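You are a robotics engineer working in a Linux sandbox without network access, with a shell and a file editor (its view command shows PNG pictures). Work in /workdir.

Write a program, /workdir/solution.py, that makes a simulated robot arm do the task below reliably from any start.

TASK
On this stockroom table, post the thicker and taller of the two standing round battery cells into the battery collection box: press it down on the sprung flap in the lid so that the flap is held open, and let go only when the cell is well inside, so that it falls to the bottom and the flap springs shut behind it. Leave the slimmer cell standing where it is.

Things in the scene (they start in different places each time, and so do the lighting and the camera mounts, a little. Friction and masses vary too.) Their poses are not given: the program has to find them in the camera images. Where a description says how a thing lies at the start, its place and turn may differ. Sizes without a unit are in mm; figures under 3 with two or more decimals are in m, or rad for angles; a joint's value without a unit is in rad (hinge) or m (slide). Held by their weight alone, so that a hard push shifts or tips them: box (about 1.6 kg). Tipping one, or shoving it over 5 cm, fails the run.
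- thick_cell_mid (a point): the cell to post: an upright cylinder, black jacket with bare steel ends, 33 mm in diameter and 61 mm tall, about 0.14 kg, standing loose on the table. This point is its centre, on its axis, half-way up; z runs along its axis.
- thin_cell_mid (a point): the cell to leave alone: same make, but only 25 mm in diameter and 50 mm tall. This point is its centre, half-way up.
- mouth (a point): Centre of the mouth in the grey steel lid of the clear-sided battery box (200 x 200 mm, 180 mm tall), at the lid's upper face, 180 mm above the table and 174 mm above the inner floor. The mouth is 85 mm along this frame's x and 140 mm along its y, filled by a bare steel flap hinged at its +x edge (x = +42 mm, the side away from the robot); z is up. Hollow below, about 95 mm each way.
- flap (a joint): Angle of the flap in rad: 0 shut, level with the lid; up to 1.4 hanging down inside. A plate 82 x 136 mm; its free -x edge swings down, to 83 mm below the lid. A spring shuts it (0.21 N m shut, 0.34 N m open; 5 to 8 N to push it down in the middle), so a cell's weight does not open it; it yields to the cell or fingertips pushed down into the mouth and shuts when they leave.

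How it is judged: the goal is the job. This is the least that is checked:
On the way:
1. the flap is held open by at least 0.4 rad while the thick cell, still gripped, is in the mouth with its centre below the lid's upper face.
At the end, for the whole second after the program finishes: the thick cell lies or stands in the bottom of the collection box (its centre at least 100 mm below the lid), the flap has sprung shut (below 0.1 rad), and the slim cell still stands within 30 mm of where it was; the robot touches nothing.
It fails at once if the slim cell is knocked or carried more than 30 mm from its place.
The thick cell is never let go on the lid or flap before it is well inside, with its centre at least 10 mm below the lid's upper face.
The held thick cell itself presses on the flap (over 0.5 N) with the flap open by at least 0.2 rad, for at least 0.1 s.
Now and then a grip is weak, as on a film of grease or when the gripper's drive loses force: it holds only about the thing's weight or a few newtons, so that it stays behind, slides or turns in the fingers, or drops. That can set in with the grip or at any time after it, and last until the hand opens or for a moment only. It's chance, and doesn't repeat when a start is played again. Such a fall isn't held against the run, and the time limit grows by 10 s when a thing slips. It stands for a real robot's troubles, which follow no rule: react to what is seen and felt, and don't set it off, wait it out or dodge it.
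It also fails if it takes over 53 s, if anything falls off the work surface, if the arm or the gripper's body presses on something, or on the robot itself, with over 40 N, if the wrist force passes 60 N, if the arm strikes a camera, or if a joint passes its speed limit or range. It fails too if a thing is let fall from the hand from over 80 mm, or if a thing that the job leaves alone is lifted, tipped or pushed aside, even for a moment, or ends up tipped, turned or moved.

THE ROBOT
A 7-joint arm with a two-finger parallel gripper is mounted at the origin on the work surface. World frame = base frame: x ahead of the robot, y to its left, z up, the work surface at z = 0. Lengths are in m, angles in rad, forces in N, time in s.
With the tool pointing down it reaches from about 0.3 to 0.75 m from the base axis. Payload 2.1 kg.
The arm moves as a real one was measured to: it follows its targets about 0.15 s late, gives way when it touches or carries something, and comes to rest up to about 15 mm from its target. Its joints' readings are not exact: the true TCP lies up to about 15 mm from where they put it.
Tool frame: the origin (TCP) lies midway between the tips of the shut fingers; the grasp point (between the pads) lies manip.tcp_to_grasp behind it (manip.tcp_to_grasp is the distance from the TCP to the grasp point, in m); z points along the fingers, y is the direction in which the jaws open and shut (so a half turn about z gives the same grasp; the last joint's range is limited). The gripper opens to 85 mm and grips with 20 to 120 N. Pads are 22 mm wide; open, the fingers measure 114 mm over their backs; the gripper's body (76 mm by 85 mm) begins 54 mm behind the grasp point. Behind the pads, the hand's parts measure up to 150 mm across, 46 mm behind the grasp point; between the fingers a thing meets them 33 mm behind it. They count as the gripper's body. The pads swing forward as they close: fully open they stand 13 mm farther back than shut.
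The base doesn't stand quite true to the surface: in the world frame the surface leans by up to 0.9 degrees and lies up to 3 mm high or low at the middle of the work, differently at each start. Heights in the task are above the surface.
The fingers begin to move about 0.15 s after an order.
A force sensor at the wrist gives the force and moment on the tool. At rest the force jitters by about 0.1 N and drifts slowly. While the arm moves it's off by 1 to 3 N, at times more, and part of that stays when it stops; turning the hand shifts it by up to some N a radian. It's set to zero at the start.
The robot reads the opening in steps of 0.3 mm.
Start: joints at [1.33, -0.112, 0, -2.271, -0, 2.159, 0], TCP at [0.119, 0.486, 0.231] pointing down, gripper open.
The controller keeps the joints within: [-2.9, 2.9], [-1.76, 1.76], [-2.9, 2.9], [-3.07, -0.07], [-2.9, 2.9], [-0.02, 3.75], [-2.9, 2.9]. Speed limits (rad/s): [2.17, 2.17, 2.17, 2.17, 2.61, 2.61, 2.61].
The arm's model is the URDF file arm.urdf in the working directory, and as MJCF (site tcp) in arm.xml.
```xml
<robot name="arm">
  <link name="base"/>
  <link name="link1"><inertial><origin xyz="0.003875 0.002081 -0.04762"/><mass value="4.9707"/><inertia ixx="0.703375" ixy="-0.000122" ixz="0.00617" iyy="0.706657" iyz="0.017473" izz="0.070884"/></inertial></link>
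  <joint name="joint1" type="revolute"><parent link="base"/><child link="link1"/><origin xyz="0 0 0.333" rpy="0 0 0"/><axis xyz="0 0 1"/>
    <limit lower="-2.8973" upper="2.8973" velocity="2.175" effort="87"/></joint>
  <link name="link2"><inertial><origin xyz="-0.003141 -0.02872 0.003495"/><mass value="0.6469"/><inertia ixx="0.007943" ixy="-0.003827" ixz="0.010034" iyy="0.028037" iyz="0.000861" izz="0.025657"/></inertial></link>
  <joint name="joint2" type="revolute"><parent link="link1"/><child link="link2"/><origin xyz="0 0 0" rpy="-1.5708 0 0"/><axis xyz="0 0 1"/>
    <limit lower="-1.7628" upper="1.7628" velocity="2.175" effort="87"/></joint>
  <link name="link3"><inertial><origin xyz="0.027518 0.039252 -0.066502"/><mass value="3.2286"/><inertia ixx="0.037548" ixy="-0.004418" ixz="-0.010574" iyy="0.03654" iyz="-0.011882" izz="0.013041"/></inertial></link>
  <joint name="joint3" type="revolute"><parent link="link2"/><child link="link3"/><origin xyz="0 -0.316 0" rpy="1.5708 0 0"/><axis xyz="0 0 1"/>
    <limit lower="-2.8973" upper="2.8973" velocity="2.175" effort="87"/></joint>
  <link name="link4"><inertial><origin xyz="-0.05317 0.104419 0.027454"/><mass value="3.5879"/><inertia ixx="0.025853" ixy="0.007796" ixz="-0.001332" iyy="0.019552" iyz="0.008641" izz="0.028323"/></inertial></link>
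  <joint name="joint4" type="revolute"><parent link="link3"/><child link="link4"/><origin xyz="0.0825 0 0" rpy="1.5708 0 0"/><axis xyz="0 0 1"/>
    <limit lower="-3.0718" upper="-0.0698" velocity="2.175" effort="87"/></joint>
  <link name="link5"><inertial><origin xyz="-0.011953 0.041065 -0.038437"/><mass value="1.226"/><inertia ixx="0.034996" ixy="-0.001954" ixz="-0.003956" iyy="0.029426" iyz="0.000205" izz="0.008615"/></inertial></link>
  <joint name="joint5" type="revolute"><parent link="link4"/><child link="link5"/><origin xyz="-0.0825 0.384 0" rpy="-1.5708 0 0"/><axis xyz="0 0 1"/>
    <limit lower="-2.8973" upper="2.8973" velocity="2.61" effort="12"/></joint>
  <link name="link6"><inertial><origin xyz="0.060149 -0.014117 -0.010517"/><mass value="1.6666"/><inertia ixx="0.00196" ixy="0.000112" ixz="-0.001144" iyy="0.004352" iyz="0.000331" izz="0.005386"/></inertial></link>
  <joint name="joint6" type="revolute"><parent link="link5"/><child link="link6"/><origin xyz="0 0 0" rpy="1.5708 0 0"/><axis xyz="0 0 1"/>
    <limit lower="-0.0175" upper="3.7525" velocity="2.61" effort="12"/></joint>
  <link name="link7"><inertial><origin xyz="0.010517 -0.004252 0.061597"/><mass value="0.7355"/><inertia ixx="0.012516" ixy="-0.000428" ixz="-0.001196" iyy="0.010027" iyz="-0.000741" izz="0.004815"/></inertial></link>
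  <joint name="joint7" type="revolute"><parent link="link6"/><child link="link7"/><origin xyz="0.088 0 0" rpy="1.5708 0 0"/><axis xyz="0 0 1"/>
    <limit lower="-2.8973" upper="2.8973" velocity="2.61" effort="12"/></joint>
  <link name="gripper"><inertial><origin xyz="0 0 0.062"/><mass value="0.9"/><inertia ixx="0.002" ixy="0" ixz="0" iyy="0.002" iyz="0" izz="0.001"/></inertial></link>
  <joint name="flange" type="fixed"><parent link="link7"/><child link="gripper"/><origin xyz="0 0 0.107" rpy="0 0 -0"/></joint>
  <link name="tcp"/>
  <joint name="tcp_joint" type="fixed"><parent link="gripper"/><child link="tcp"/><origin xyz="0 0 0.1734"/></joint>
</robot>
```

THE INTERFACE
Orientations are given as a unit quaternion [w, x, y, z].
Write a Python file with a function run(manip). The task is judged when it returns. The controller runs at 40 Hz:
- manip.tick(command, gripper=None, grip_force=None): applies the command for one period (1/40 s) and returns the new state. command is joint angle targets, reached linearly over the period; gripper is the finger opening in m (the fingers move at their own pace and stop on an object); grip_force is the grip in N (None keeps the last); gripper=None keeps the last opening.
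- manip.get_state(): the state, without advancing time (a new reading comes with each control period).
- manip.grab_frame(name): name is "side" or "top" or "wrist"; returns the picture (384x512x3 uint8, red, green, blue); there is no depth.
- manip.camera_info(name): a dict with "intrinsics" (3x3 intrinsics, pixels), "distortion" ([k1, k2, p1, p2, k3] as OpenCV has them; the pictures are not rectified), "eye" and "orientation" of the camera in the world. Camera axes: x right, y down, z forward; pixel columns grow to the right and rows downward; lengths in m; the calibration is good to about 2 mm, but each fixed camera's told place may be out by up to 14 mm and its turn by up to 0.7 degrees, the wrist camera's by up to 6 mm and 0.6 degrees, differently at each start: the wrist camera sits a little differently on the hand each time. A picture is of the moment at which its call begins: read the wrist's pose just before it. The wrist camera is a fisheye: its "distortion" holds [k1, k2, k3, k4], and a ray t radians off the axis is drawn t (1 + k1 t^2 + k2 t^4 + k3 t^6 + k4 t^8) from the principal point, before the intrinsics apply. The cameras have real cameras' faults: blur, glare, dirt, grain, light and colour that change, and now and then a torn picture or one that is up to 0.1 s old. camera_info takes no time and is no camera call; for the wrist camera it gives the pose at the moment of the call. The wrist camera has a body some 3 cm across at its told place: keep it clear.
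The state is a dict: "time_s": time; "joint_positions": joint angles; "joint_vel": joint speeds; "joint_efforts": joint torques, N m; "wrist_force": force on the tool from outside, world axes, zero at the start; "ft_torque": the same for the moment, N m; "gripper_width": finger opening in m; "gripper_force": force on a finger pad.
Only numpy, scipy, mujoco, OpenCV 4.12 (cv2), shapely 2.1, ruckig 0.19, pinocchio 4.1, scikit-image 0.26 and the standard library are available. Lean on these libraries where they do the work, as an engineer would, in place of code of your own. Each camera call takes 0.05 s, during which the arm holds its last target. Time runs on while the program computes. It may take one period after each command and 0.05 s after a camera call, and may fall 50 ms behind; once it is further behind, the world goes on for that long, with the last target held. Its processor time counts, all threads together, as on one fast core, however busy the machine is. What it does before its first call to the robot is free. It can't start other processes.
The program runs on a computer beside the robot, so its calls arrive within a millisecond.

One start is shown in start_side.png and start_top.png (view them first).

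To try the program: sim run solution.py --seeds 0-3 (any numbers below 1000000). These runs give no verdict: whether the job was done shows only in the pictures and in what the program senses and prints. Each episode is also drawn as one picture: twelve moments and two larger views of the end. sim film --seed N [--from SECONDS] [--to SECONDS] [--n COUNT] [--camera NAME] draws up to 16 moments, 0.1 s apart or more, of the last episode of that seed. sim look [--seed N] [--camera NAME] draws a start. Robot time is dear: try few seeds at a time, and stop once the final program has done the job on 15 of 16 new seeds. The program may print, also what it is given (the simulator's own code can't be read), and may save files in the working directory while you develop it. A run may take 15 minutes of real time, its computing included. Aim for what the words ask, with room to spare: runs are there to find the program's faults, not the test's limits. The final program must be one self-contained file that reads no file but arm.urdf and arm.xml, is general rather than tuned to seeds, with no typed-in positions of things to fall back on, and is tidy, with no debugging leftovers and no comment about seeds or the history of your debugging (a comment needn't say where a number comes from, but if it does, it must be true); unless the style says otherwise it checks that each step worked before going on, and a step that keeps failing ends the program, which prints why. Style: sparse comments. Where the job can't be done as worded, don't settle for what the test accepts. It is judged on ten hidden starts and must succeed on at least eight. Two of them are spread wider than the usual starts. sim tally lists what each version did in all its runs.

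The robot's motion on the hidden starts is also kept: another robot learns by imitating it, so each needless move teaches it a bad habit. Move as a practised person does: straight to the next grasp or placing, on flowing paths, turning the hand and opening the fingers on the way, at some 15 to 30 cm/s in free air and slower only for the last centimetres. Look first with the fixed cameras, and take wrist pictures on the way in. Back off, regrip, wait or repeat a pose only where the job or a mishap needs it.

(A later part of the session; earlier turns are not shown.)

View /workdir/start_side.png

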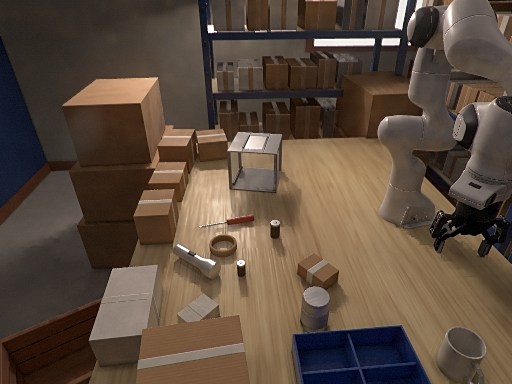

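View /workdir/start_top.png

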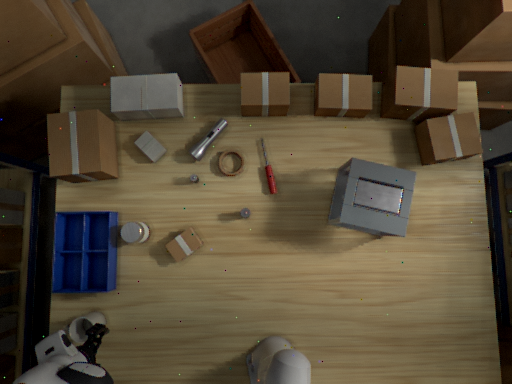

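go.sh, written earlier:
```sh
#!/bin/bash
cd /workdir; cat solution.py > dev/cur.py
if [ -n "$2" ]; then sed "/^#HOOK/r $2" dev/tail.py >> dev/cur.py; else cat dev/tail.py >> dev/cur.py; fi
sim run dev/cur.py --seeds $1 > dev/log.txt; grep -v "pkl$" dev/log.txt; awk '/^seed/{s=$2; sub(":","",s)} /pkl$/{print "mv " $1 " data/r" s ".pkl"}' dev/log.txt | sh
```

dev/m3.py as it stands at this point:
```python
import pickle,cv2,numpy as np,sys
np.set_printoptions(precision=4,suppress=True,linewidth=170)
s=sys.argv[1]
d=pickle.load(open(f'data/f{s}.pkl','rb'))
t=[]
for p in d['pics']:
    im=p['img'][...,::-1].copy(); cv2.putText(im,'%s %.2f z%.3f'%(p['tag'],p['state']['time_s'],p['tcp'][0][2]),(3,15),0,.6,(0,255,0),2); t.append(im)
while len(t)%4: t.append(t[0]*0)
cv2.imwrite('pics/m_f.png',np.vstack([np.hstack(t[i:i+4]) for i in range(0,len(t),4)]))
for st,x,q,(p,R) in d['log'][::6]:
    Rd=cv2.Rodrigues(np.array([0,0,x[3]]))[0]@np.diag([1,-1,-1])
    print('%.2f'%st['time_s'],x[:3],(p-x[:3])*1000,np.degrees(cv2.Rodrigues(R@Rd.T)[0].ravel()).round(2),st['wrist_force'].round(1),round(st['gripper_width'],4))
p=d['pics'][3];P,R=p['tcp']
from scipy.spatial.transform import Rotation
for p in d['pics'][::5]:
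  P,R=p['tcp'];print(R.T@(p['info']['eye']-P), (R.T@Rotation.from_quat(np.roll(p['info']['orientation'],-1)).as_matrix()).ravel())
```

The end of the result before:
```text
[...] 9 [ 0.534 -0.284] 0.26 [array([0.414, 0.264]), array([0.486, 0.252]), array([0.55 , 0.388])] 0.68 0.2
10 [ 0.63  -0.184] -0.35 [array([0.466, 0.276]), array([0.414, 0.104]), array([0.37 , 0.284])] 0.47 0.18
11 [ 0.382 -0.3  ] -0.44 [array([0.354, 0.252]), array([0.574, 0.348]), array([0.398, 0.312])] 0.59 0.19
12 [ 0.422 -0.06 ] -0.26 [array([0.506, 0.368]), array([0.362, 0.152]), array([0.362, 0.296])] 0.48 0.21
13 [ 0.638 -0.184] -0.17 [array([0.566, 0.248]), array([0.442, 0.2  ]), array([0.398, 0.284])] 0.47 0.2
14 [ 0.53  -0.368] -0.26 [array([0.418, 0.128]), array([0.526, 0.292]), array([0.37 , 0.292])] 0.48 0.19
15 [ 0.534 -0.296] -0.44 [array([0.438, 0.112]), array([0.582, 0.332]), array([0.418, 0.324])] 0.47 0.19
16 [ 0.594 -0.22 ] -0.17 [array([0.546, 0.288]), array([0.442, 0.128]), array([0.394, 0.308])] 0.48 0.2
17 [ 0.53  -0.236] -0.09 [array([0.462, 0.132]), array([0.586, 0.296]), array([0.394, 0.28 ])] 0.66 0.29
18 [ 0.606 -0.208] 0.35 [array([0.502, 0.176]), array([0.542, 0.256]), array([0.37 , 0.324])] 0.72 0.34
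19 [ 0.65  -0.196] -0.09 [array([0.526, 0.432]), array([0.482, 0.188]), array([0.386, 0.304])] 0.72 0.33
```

```bash
cd /workdir; dev/go.sh 3-4
```

```text
seed 3: ran (12.24 s, 0.37 s of it while the program computed)
  peaks (forces smoothed over 0.04 s; joint_speed as a share of its limit): {'wrist_N': 7.21, 'joint_speed': 0.34}
  printed:
    0.62 [(array([0.46, 0.29, 0.  ]), array([0.46, 0.28, 0.  ])), (array([0.43, 0.15, 0.  ]), array([0.43, 0.14, 0.  ])), (array([0.68, 0.06, 0.  ]), array([0.69, 0.05, 0.  ]))] [ 0.51 -0.35  0.18] -0.17453292519943295
    2.24 cell 0.193 [471.66 292.53  67.29] 0.79 0.9
    2.47 cell 0.16 [475.99 290.1   62.84] 0.91 1.0
    2.72 cell 0.107 [475.68 290.59  60.99] 0.91 1.0
    2.97 cell 0.081 [474.83 290.96  60.82] 0.93 1.0
    3.22 cell 0.058 [473.97 291.12  60.97] 0.92 1.0
    3.77 grasp [  2.23   0.7  -21.86] 0.030987999999999998 65.45682907104492
    6.82 lid 0.288 [ 521.97 -347.34  185.38 -182.51   -0.52   -3.34] 0.82 0.85
    7.04 lid 0.274 [ 521.34 -349.93  183.52 -185.64   -1.34   -7.43] 0.92 0.98
    7.27 lid 0.249 [ 520.34 -351.27  180.75 -190.59   -2.87  -14.1 ] 0.89 0.95
    9.02 release [ -8.46  -1.14 -61.48] [-3.38  0.22 -0.99]
    mount [ 0.87 -2.52 -3.36  1.53 -2.62 -3.05  1.   -2.52 -3.79]
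seed 4: ran (11.81 s, 0.26 s of it while the program computed)
  peaks (forces smoothed over 0.04 s; joint_speed as a share of its limit): {'wrist_N': 7.27, 'joint_speed': 0.52}
  printed:
    0.63 [(array([0.44, 0.21, 0.  ]), array([0.44, 0.2 , 0.  ])), (array([0.62, 0.31, 0.  ]), array([0.61, 0.3 , 0.  ])), (array([0.66, 0.08, 0.  ]), array([0.67, 0.06, 0.  ]))] [ 0.47 -0.16  0.18] -0.08726646259971647
    2.36 cell 0.193 [452.57 205.04  73.37] 0.77 0.85
    2.58 cell 0.161 [454.96 202.43  69.89] 0.88 0.89
    2.83 cell 0.113 [454.51 204.06  63.85] 0.91 0.98
    3.08 cell 0.09 [455.   203.47  57.74] 0.86 0.95
    3.33 cell 0.064 [453.1  204.43  64.61] 0.93 0.93
    3.88 grasp [  2.38   0.43 -22.52] 0.030987999999999998 69.132159948349
    6.36 lid 0.297 [ 487.68 -165.87  191.88   -5.02   -0.27    2.05] 0.71 0.81
    6.58 lid 0.286 [ 487.71 -166.87  192.8    -7.29   -0.02    0.27] 0.93 0.98
    6.81 lid 0.265 [ 486.31 -170.95  190.35  -13.53    0.67   -2.49] 0.96 0.98
    7.03 lid 0.245 [ 487.7  -170.58  189.74  -10.81    0.67   -7.94] 0.97 1.0
    8.71 release [ -7.91  -0.83 -63.33] [-3.66  0.79 -0.76]
    mount [ 0.13 -2.41  3.51  1.04 -2.52  4.16  0.41 -2.39  3.26]
seed 3 drawn, picture: /workdir/pics/film_26_3.png
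seed 4 drawn, picture: /workdir/pics/film_26_4.png
2 run
```

```bash
cd /workdir; cat > dev/show.py <<'E'
import pickle,cv2,numpy as np,sys,mujoco
sys.path.insert(0,'.')
np.set_printoptions(precision=1,suppress=True,linewidth=190)
m=mujoco.MjModel.from_xml_path('arm.xml');D=mujoco.MjData(m)
def fk(q):
    D.qpos[:]=q;mujoco.mj_kinematics(m,D);return D.site_xpos[0].copy(),D.site_xmat[0].reshape(3,3).copy()
if __name__=='__main__':
    s=sys.argv[1]; t0,t1=float(sys.argv[2]),float(sys.argv[3]); k=int(sys.argv[4])
    d=pickle.load(open(f'data/r{s}.pkl','rb'))
    t=[];prev=None
    for p in d['pics']:
        if not t0<=p['state']['time_s']<=t1: continue
        if p['name']!='wrist' and p['name']==prev: continue
        prev=p['name']
        im=(255*(p['img']/255.)**.7).astype(np.uint8)[...,::-1].copy()
        cv2.putText(im,'%.2f z%.3f'%(p['state']['time_s'],fk(p['state']['joint_positions'])[0][2]),(3,15),0,.6,(0,255,0),2); t.append(im)
    t=t[::max(1,-(-len(t)//20))]
    while len(t)%4: t.append(t[0]*0)
    if t: cv2.imwrite('pics/m_f.png',np.vstack([np.hstack(t[i:i+4]) for i in range(0,len(t),4)]))
    L=d['log'];T=np.array([l[0]['time_s'] for l in L]);P=np.array([fk(l[0]['joint_positions'])[0] for l in L]);A=np.array([l[2] for l in L])
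    V=np.linalg.norm(np.gradient(P,T,axis=0),axis=1)
    if k:
      for i in range(0,len(L),k):
        st,q,aim,aR,trim,g=L[i]
        if not t0<=T[i]<=t1: continue
        p,R=fk(st['joint_positions']); ad=np.array([np.interp(T[i]-.15,T,a) for a in A.T])
        print('%.2f'%T[i],p*1000,'v%3d'%(V[i]*1000),'err',(p-ad)*1000,'tilt',np.degrees(R[:2,2]),'trim',trim[:3]*1000,'F',st['wrist_force'],'M',st['ft_torque']*100,'w%.1f %.0f'%(st['gripper_width']*1000,st['gripper_force']))
E
python3 dev/show.py 3 0 20 4;python3 dev/show.py 3 3 20 0
```

View /workdir/pics/m_f.png

View /workdir/pics/film_26_3.png

```text
0.33 [119.2 485.4 229.8] v  3 err [ 0. -0.  0.] tilt [-0.  -0.2] trim [0. 0. 0.] F [-0.1 -0.1 -0.1] M [ 0.7 -0.1 -1. ] w85.3 0
0.72 [119.1 485.2 228.7] v  0 err [-0.4 -0.  -1.1] tilt [-0.1 -0.3] trim [0.1 0.  0.2] F [-0.1 -0.1 -0.2] M [ 0.2 -0.1  0.2] w85.3 0
0.82 [119.5 485.1 228.7] v 18 err [-0.8  0.4 -1. ] tilt [-0.1 -0.3] trim [0.2 0.  0.6] F [-0.8  0.4 -0.2] M [ 3.6 10.3  0.5] w79.8 0
0.92 [125.1 483.  227.9] v116 err [-2.9  2.6 -1.3] tilt [-0.1 -0.4] trim [ 0.4 -0.1  0.9] F [-2.4  1.8 -0.5] M [10.2 23.2 -0.4] w66.8 0
1.02 [141.8 475.6 225.4] v251 err [-2.3  4.6 -2.8] tilt [-0.2 -0.7] trim [ 0.3 -0.6  1.5] F [-1.9  2.5 -0.3] M [13.8 20.8  0.6] w66.0 0
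1.12 [168.3 462.1 222.8] v327 err [ 1.3  4.4 -4. ] tilt [-0.4 -1. ] trim [-0.1 -1.6  2.6] F [ 1.   1.3 -1.9] M [10.4  3.1  1.2] w66.0 0
1.22 [196.4 445.3 221.6] v317 err [ 5.2  1.5 -3.5] tilt [-0.6 -1.1] trim [-0.7 -2.8  3.7] F [-0.2 -0.1 -1.2] M [ 4.4 -9.   1. ] w66.0 0
1.32 [220.9 427.9 221.7] v283 err [ 5.5 -1.9 -1.5] tilt [-0.7 -1.1] trim [-1.2 -3.5  4.5] F [ 0.1 -0.1  0.4] M [ 0.5 -4.2 -0.8] w66.0 0
1.42 [243.3 411.6 221.9] v275 err [ 3.8 -4.2  0.8] tilt [-0.6 -0.8] trim [-1.4 -3.4  4.5] F [ 0.8 -0.4  0.4] M [-0.4  1.6  0.7] w66.0 0
1.52 [266.3 396.  221. ] v279 err [ 2.6 -5.8  2.1] tilt [-0.4 -0.4] trim [-1.2 -2.6  4. ] F [-1.4 -1.1 -1.1] M [-1.5  1.9  1.9] w66.0 0
1.62 [289.6 380.9 219.1] v276 err [ 1.7 -7.   2.7] tilt [-0.1  0.1] trim [-0.8 -1.4  3.2] F [-0.4 -0.   1.4] M [-1.2  0.8  1.2] w66.0 0
1.72 [312.4 366.  217.5] v270 err [ 0.4 -8.   3.8] tilt [0.2 0.5] trim [-0.1  0.2  2.1] F [ 1.9 -0.5  2.4] M [-1.3  1.6 -1.1] w66.0 0
1.82 [334.7 351.4 213.8] v267 err [-1.4 -8.6  3.3] tilt [0.5 0.8] trim [0.7 2.2 0.9] F [ 0.2 -0.6 -0.2] M [-7.1  6.3 -0.9] w66.0 0
1.92 [357.1 337.6 208.7] v267 err [-3.  -8.5  1.9] tilt [0.7 0.9] trim [ 1.8  4.5 -0. ] F [ 0.5 -1.8 -1.9] M [-8.9 10.2 -0.4] w66.0 0
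2.02 [380.7 325.6 203.8] v272 err [-3.3 -6.7  1.3] tilt [0.8 0.8] trim [ 3.   6.8 -0.6] F [-1.   1.2  1. ] M [-6.2 10.5 -1.1] w66.0 0
2.12 [405.2 314.4 198.4] v276 err [-2.6 -4.1  1.2] tilt [0.7 0.6] trim [ 3.9  8.5 -0.9] F [-1.5 -0.5  1.2] M [-3.7  7.   0. ] w66.0 0
2.27 [441.  298.  186.3] v280 err [-1.8 -0.3  0.5] tilt [0.4 0.2] trim [ 4.4  9.5 -1.2] F [1.4 0.9 1.5] M [ 2.6 11.  -1.9] w66.0 0
2.37 [460.2 288.1 171. ] v249 err [-2.9  1.5  4.6] tilt [ 0.1 -0.1] trim [ 5.1  9.3 -1.1] F [ 3.1 -0.4  2.3] M [-20.7 -21.9  -0.6] w66.0 0
2.52 [467.7 288.8 133.8] v249 err [ 0.2 -0.6 -2.1] tilt [-0.5 -0.5] trim [ 5.1  9.2 -1.3] F [-1.1 -1.1 -0.9] M [-7.6  0.5 -0.3] w66.0 0
2.62 [468.8 295.3 114.1] v164 err [-2.6  3.  -6.4] tilt [-0.7 -0.5] trim [ 5.7  9.1 -0.8] F [-0.1  0.9 -2.5] M [10.1  5.2 -0.5] w66.0 0
2.77 [472.6 297.7  95.9] v106 err [-1.   6.4 -5.5] tilt [-0.6 -0.4] trim [ 6.4  7.7 -0.1] F [ 0.2 -0.7 -0.8] M [-0.   1.2  1.3] w66.0 0
2.87 [474.6 297.   86.2] v 98 err [ 0.6  5.8 -1.2] tilt [-0.5 -0.4] trim [6.6 5.8 0.4] F [ 0.2 -0.4 -0.4] M [ 0.4  4.5 -0.1] w66.0 0
3.02 [477.9 294.5  71.1] v103 err [ 2.2  3.9 -0.4] tilt [-0.3 -0.3] trim [6.2 4.2 0.4] F [-0.  -0.8 -0.6] M [-3.4  1.   0.2] w66.0 0
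3.12 [478.8 293.1  61.8] v 87 err [ 3.1  2.5 -0.8] tilt [-0.3 -0.2] trim [5.4 3.2 0.5] F [-0.8  0.1 -0.3] M [-2.4  0.1 -0.4] w66.0 0
3.27 [478.  292.2  50. ] v 64 err [ 2.4  1.6 -1.6] tilt [-0.2 -0.2] trim [4.5 2.6 0.7] F [ 0.1 -0.3 -0.9] M [-2.4  6.3 -1.5] w66.0 0
3.37 [477.5 291.9  44.9] v 40 err [ 1.9  1.2 -1.4] tilt [-0.1 -0.1] trim [3.9 2.1 1.1] F [-0.2 -0.7 -0.8] M [-2.5  4.4  0.3] w66.0 0
3.47 [477.  291.5  41.8] v 21 err [ 2.1  0.6 -0.7] tilt [-0.  -0.1] trim [3.3 1.9 1.4] F [-0.2 -0.3 -0.7] M [-3.2  4.9 -0.5] w66.0 0
3.57 [476.7 291.4  40.9] v  1 err [ 1.9  0.4 -1.1] tilt [ 0.1 -0. ] trim [2.7 1.7 1.7] F [-0.1 -0.2 -0.2] M [-0.7  4.4 -0.6] w60.2 0
3.67 [476.9 291.5  40.9] v  1 err [ 2.1  0.6 -1. ] tilt [ 0.1 -0. ] trim [2.1 1.6 2. ] F [-0.  -0.2 -0.2] M [-1.3  4.7 -1.3] w45.5 0
3.77 [477.1 291.7  41.1] v 19 err [ 2.2  0.7 -0.9] tilt [0.1 0. ] trim [1.5 1.4 2.3] F [-1.4 -2.1 13.8] M [-96.   61.9  -3. ] w31.0 65
3.92 [476.8 291.4  41.5] v  1 err [ 2.   0.5 -0.5] tilt [0.2 0. ] trim [0.8 1.2 2.4] F [0.3 0.  0.6] M [-5.6  0.8 -0. ] w30.2 89
4.02 [476.9 291.5  41.7] v  8 err [ 2.1  0.5 -1.6] tilt [0.2 0. ] trim [0.2 1.1 2.6] F [ 0.1 -0.5 -2.1] M [-4.6  7.2 -0.2] w30.2 89
4.12 [478.5 292.5  45.3] v 90 err [ 3.7  1.6 -6.8] tilt [0.5 0.2] trim [-0.5  0.9  2.9] F [ 0.1 -0.9 -3.7] M [-8.6 13.4  0. ] w30.2 89
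4.27 [484.2 295.3  71.3] v255 err [  9.2   7.4 -18.8] tilt [1.6 0.9] trim [-2.6 -0.   3.2] F [ 1.8  0.3 -4.1] M [-0.   7.4  0.1] w30.2 89
4.37 [484.6 292.  100.8] v330 err [  9.5   7.7 -10.1] tilt [1.7 1. ] trim [-5.5 -1.4  3.6] F [ 0.5 -0.8 -2.2] M [ 6.1  4.7 -0.1] w30.2 89
4.47 [482.6 283.2 133.9] v346 err [ 7.1  6.  -3.9] tilt [1.4 0.8] trim [-8.1 -2.8  3.5] F [0.9 1.1 0. ] M [ 4.9  6.2 -0. ] w30.2 89
4.62 [478.7 261.8 178.7] v299 err [ 2.2  4.7 -3.8] tilt [0.7 0.4] trim [-9.5 -3.6  3.2] F [-0.4  0.4 -1.4] M [ 1.9  7.2 -0.8] w30.2 89
4.72 [477.1 244.8 201.4] v278 err [ 0.  -0.5  1.6] tilt [0.3 0.2] trim [-9.9 -4.   3. ] F [ 0.3  1.7 -1.9] M [4.5 7.9 1. ] w30.2 89
4.82 [476.9 224.8 220.7] v281 err [-1.1 -2.2 -0.3] tilt [-0. -0.] trim [-9.8 -4.   3. ] F [-0.6  1.2 -2.5] M [ 5.4  5.4 -0.4] w30.2 89
4.97 [478.7 189.9 246.2] v280 err [-1.1  1.3 -4.9] tilt [-0.3 -0.1] trim [-9.4 -3.4  3.6] F [-0.5  0.3 -1.9] M [3.2 1.6 1.4] w30.2 89
5.07 [479.9 166.  260.5] v281 err [-0.8 -4.3 -0.9] tilt [-0.4 -0.1] trim [-9.1 -2.9  4.3] F [ 1.7 -1.  -1.3] M [1.1 2.8 0.5] w30.2 89
5.17 [481.4 140.6 272.8] v286 err [-0.6 -4.2  0. ] tilt [-0.4 -0. ] trim [-8.8 -2.5  4.8] F [ 0.7 -0.6 -1.4] M [1.1 2.9 0.2] w30.2 89
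5.32 [483.8  99.5 287. ] v276 err [-0.5  1.5  0. ] tilt [-0.4  0.1] trim [-8.7 -2.4  4.8] F [ 1.3 -1.1 -0.9] M [2.9 3.  1. ] w30.2 89
5.42 [485.1  72.7 293.1] v280 err [-0.2 -4.7  1.8] tilt [-0.4  0.1] trim [-8.6 -2.2  4.5] F [ 0.1  1.2 -0.2] M [-0.6  3.6  0.3] w30.2 89
5.57 [486.9  30.  297.8] v297 err [-0.4 -5.8  0.8] tilt [-0.2  0.2] trim [-8.4 -2.1  4.1] F [ 1.6  1.8 -1.1] M [23.3  6.5  1.3] w30.2 89
5.67 [487.7   1.5 298.9] v270 err [-1.2 -1.8 -0.4] tilt [-0.1  0.2] trim [-8.2 -1.8  4. ] F [ 0.2  0.  -0.5] M [-1.3  0.6 -0.3] w30.2 89
5.77 [487.  -25.8 298.9] v276 err [-3.  -5.9 -1. ] tilt [-0.1  0.2] trim [-7.6 -1.5  4.2] F [ 0.1 -0.3 -0.8] M [-3.5  2.  -1. ] w30.2 89
5.92 [483.5 -67.3 299.2] v281 err [-8.6 -5.4 -0.8] tilt [-0.1  0.2] trim [-6.3 -1.3  4.5] F [-2.6  2.8 -2.1] M [20.8 10.3  1.4] w30.2 89
6.02 [482.2 -94.  300.3] v252 err [-11.4   0.5   0.7] tilt [0.1 0.2] trim [-3.3 -0.9  4.6] F [-1.  -1.  -2.6] M [-0.9 13.9  0.1] w30.2 89
6.12 [ 483.6 -119.5  301.4] v260 err [-11.2  -1.7   2. ] tilt [0.3 0.1] trim [ 0.1 -0.6  4.2] F [ 0.6 -1.6 -1.1] M [-1.  14.  -0.6] w30.2 89
6.27 [ 489.5 -159.7  300.8] v288 err [-7.3  0.1  2.3] tilt [ 0.4 -0. ] trim [ 3.3 -0.5  3.5] F [-1.1  3.6 -1.8] M [26.   9.3 -1.2] w30.2 89
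6.37 [ 493.9 -187.4  298.4] v272 err [-4.5  5.   1.1] tilt [ 0.3 -0.1] trim [ 5.1 -0.3  3. ] F [-0.3  1.6 -2.2] M [ 1.   9.8 -1.8] w30.2 89
6.47 [ 497.8 -214.9  295.7] v283 err [-1.7  0.8 -0.6] tilt [ 0.3 -0.1] trim [ 6.1 -0.2  2.9] F [ 0.3 -1.2 -2.2] M [-0.4  7.3 -1.2] w30.2 89
6.62 [ 502.6 -257.7  292.2] v296 err [ 1.  -0.2 -1.4] tilt [ 0.4 -0.3] trim [ 6.3 -0.3  3.2] F [ 0.6  2.3 -1.2] M [22.1  7.1 -0.6] w30.2 89
6.72 [ 504.9 -286.1  289.7] v272 err [ 1.8  3.9 -0.7] tilt [ 0.6 -0.5] trim [ 5.9 -0.3  3.5] F [-0.1  0.4 -1.9] M [-2.4 11.9  0. ] w30.2 89
6.87 [ 507.4 -326.1  283.7] v254 err [ 2.5 -0.7 -0.8] tilt [ 0.7 -0.7] trim [ 5.2 -0.3  3.8] F [ 0.6 -1.7 -2.3] M [-22.7  11.    0.1] w30.2 89
6.97 [ 508.4 -346.   276.5] v165 err [ 2.4 -1.5 -1. ] tilt [ 0.5 -0.7] trim [4.6 0.  3.9] F [ 0.2 -1.3 -1.4] M [-32.5  16.7  -1.9] w30.2 89
7.12 [ 513.1 -350.4  260.5] v139 err [ 2.1 -3.5 -3.8] tilt [-0.5  0. ] trim [4.  1.2 4.1] F [ 1.2 -0.5 -3.3] M [-15.1   8.5  -1.3] w30.2 89
7.22 [ 516.1 -343.9  249.3] v114 err [ 2.1  2.3 -2.7] tilt [-1.2  0.7] trim [3.4 1.6 4.7] F [ 0.7  0.5 -2.8] M [ 9.1 -2.8 -0.3] w30.2 89
7.37 [ 515.8 -342.2  236.7] v 66 err [2.  5.  1.4] tilt [-2.   1.2] trim [2.7 0.2 4.9] F [ 0.4 -0.4 -1.5] M [-7.3  2.3  0.4] w30.2 89
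7.47 [ 515.8 -343.7  229.9] v 75 err [2.3 3.9 1.4] tilt [-1.9  1.1] trim [ 2.1 -1.1  5.1] F [ 0.7  0.2 -1.1] M [-7.1 -2.  -0.1] w30.2 89
7.57 [ 515.  -346.2  223. ] v 66 err [1.5 2.3 1.3] tilt [-1.5  0.9] trim [ 1.5 -2.2  4.7] F [ 0.1 -0.5 -2.2] M [-7.7  6.5  0.1] w30.2 89
7.72 [ 515.1 -349.2  217.1] v 23 err [ 1.6 -0.7  4.7] tilt [-0.8  0.4] trim [ 1.  -2.3  4.5] F [-1.4  0.4  5.7] M [40.6 44.1  1.7] w30.2 90
7.82 [ 515.2 -349.4  213.6] v 53 err [ 1.7 -0.9  6.5] tilt [-0.5  0.2] trim [ 0.5 -2.1  3.8] F [-0.8  0.7  7.1] M [57.4 19.3  0.6] w30.2 90
7.92 [ 515.2 -349.6  206.7] v 85 err [ 1.7 -1.1  8.2] tilt [-0.1 -0.1] trim [-0.  -1.8  2.7] F [-1.4 -0.2  7.7] M [ 5.8 36.2  0. ] w30.2 90
8.07 [ 509.6 -347.8  190.2] v131 err [-3.8  0.7  9. ] tilt [-0.1 -0. ] trim [ 0.2 -1.7  1.6] F [-2.3 -0.   4.3] M [11.  90.8  2.4] w30.2 90
8.17 [ 506.7 -346.5  177.7] v128 err [-6.7  1.9  3.9] tilt [-0.3  0.1] trim [ 1.8 -2.   1. ] F [-3.3 -0.4  2.5] M [11.2 98.1  1. ] w30.2 90
8.27 [ 506.2 -346.2  165.2] v121 err [-7.2  2.3  1.5] tilt [-0.3  0.1] trim [ 3.9 -2.7  0.5] F [-4.2  0.7  2.7] M [ 14.6 100.5   1.8] w30.2 90
8.42 [ 507.9 -347.3  147.9] v104 err [-5.6  1.1  1.2] tilt [-0.3  0.1] trim [ 5.8 -3.2  0.5] F [-3.  -0.4  0.7] M [16.9 97.8  2.6] w30.2 90
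8.52 [ 508.5 -347.7  137.6] v103 err [-5.   0.7 -2.7] tilt [-0.4  0.2] trim [ 7.4 -3.5  0.9] F [-2.4  0.1 -0.5] M [ 20.  121.1   3.8] w30.2 89
8.67 [ 509.9 -348.7  125.7] v 47 err [-3.6 -0.2 -4.5] tilt [-0.4  0.2] trim [ 8.8 -3.6  1.7] F [-3.8  0.5 -1.2] M [ 18.1 115.6   2.1] w30.2 89
8.77 [ 510.7 -349.2  123.4] v 10 err [-2.7 -0.8 -4.3] tilt [-0.3  0.1] trim [ 9.8 -3.5  3.1] F [-4.   1.1 -1.3] M [ 29.8 115.8   2.4] w30.2 89
8.87 [ 511.4 -349.3  122.9] v  9 err [-2.1 -0.9 -1.3] tilt [-0.2  0. ] trim [10.5 -3.3  4.1] F [-4.2  0.5 -1.1] M [ 23.8 119.9   2.5] w30.2 89
8.97 [ 512.4 -349.4  122.3] v 11 err [-1.1 -1.   1.2] tilt [-0.1 -0.1] trim [11.  -3.   4.1] F [-3.3  0.2 -1.1] M [ 15.4 116.8   2.5] w30.2 89
9.12 [ 513.3 -349.5  121.7] v  3 err [-0.2 -1.1  1.2] tilt [ 0.  -0.1] trim [11.3 -2.7  3.7] F [-3.6  0.  -1.1] M [ 10.2 119.    1.6] w30.2 89
9.22 [ 513.5 -349.5  121.6] v  1 err [-0.  -1.1  1.1] tilt [ 0.1 -0.2] trim [11.3 -2.4  3.3] F [-4.   0.2 -0.9] M [  9.7 119.3   1.7] w30.2 89
9.32 [ 514.6 -349.8  121.6] v 20 err [ 1.1 -1.3  1.1] tilt [ 0.2 -0.3] trim [11.2 -2.   3. ] F [-4.   2.9  1.7] M [114.8  99.4  -6.3] w39.9 2
9.42 [ 515.5 -347.9  121.4] v  0 err [2.1 0.5 0.8] tilt [ 0.2 -0.2] trim [10.8 -1.9  2.8] F [-5.2 -0.4  0.2] M [-16.  149.8  -8.5] w46.0 2
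9.52 [ 515.5 -348.   121.4] v  0 err [2.  0.5 0.8] tilt [ 0.2 -0.2] trim [10.2 -2.   2.5] F [-4.7  0.7  1.2] M [ 33.7 130.6  -6.6] w46.0 2
9.62 [ 515.5 -348.   121.4] v  0 err [2.  0.4 0.8] tilt [ 0.2 -0.2] trim [ 9.6 -2.2  2.2] F [-4.4  0.6  1.2] M [ 25.7 128.3  -5.6] w46.0 2
9.72 [ 515.5 -348.   121.4] v  1 err [2.  0.4 0.3] tilt [ 0.2 -0.2] trim [ 9.  -2.3  2. ] F [-4.4  0.7  1.3] M [ 29.4 127.7  -4.5] w46.0 2
9.82 [ 515.7 -348.4  122.6] v 33 err [ 2.2  0.1 -4.9] tilt [ 0.3 -0.3] trim [ 8.4 -2.4  2.1] F [-5.9  1.9 -2.8] M [ 60.2 181.4  -2.9] w46.0 2
9.92 [ 516.9 -349.9  130.8] v148 err [  3.4  -1.5 -12.4] tilt [ 0.7 -0.5] trim [ 7.6 -2.3  2.7] F [-5.8  1.5 -2.9] M [ 42.  178.4   4.6] w46.0 2
10.02 [ 518.7 -352.   151.8] v263 err [  5.2  -3.5 -11.2] tilt [ 1.  -0.8] trim [ 6.3 -1.6  3.5] F [-5.9  1.6 -2. ] M [ 30.9 158.1   0.1] w46.0 2
10.12 [ 520.  -353.1  180.7] v298 err [ 6.5 -4.6 -2.4] tilt [ 1.3 -1. ] trim [ 4.6 -0.4  3.9] F [-4.4  1.4  2.3] M [ 13.6 109.8 -10.1] w46.0 1
10.22 [ 521.7 -354.1  207.9] v233 err [ 8.2 -5.7  4.9] tilt [ 1.8 -1.4] trim [2.4 1.1 3.9] F [ 0.2 -0.9  1. ] M [-5.4  9.7 -0.7] w46.0 0
10.32 [ 519.9 -353.   227.5] v164 err [ 6.5 -4.5  4.8] tilt [ 1.6 -1.2] trim [0.1 2.7 3.5] F [-0.5 -2.3  0.8] M [-1.  14.8 -0.6] w46.0 0
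10.42 [ 517.1 -351.1  240.3] v 96 err [ 3.7 -2.6  2.7] tilt [ 1.1 -0.9] trim [-1.6  3.9  2.8] F [-1.  -1.1  0. ] M [ 0.1 14.2 -0.9] w46.0 0
10.52 [ 514.7 -349.4  245.1] v 28 err [ 1.2 -1.   2. ] tilt [ 0.5 -0.5] trim [-2.4  4.5  2.2] F [-0.1 -0.4  0.9] M [-3.6  8.9  0.1] w46.0 0
10.62 [ 512.4 -347.9  244.2] v 27 err [-1.   0.5  0.7] tilt [ 0.  -0.1] trim [-2.4  4.6  1.7] F [-0.2 -1.  -0.8] M [-1.6 10.1  0. ] w46.0 0
```

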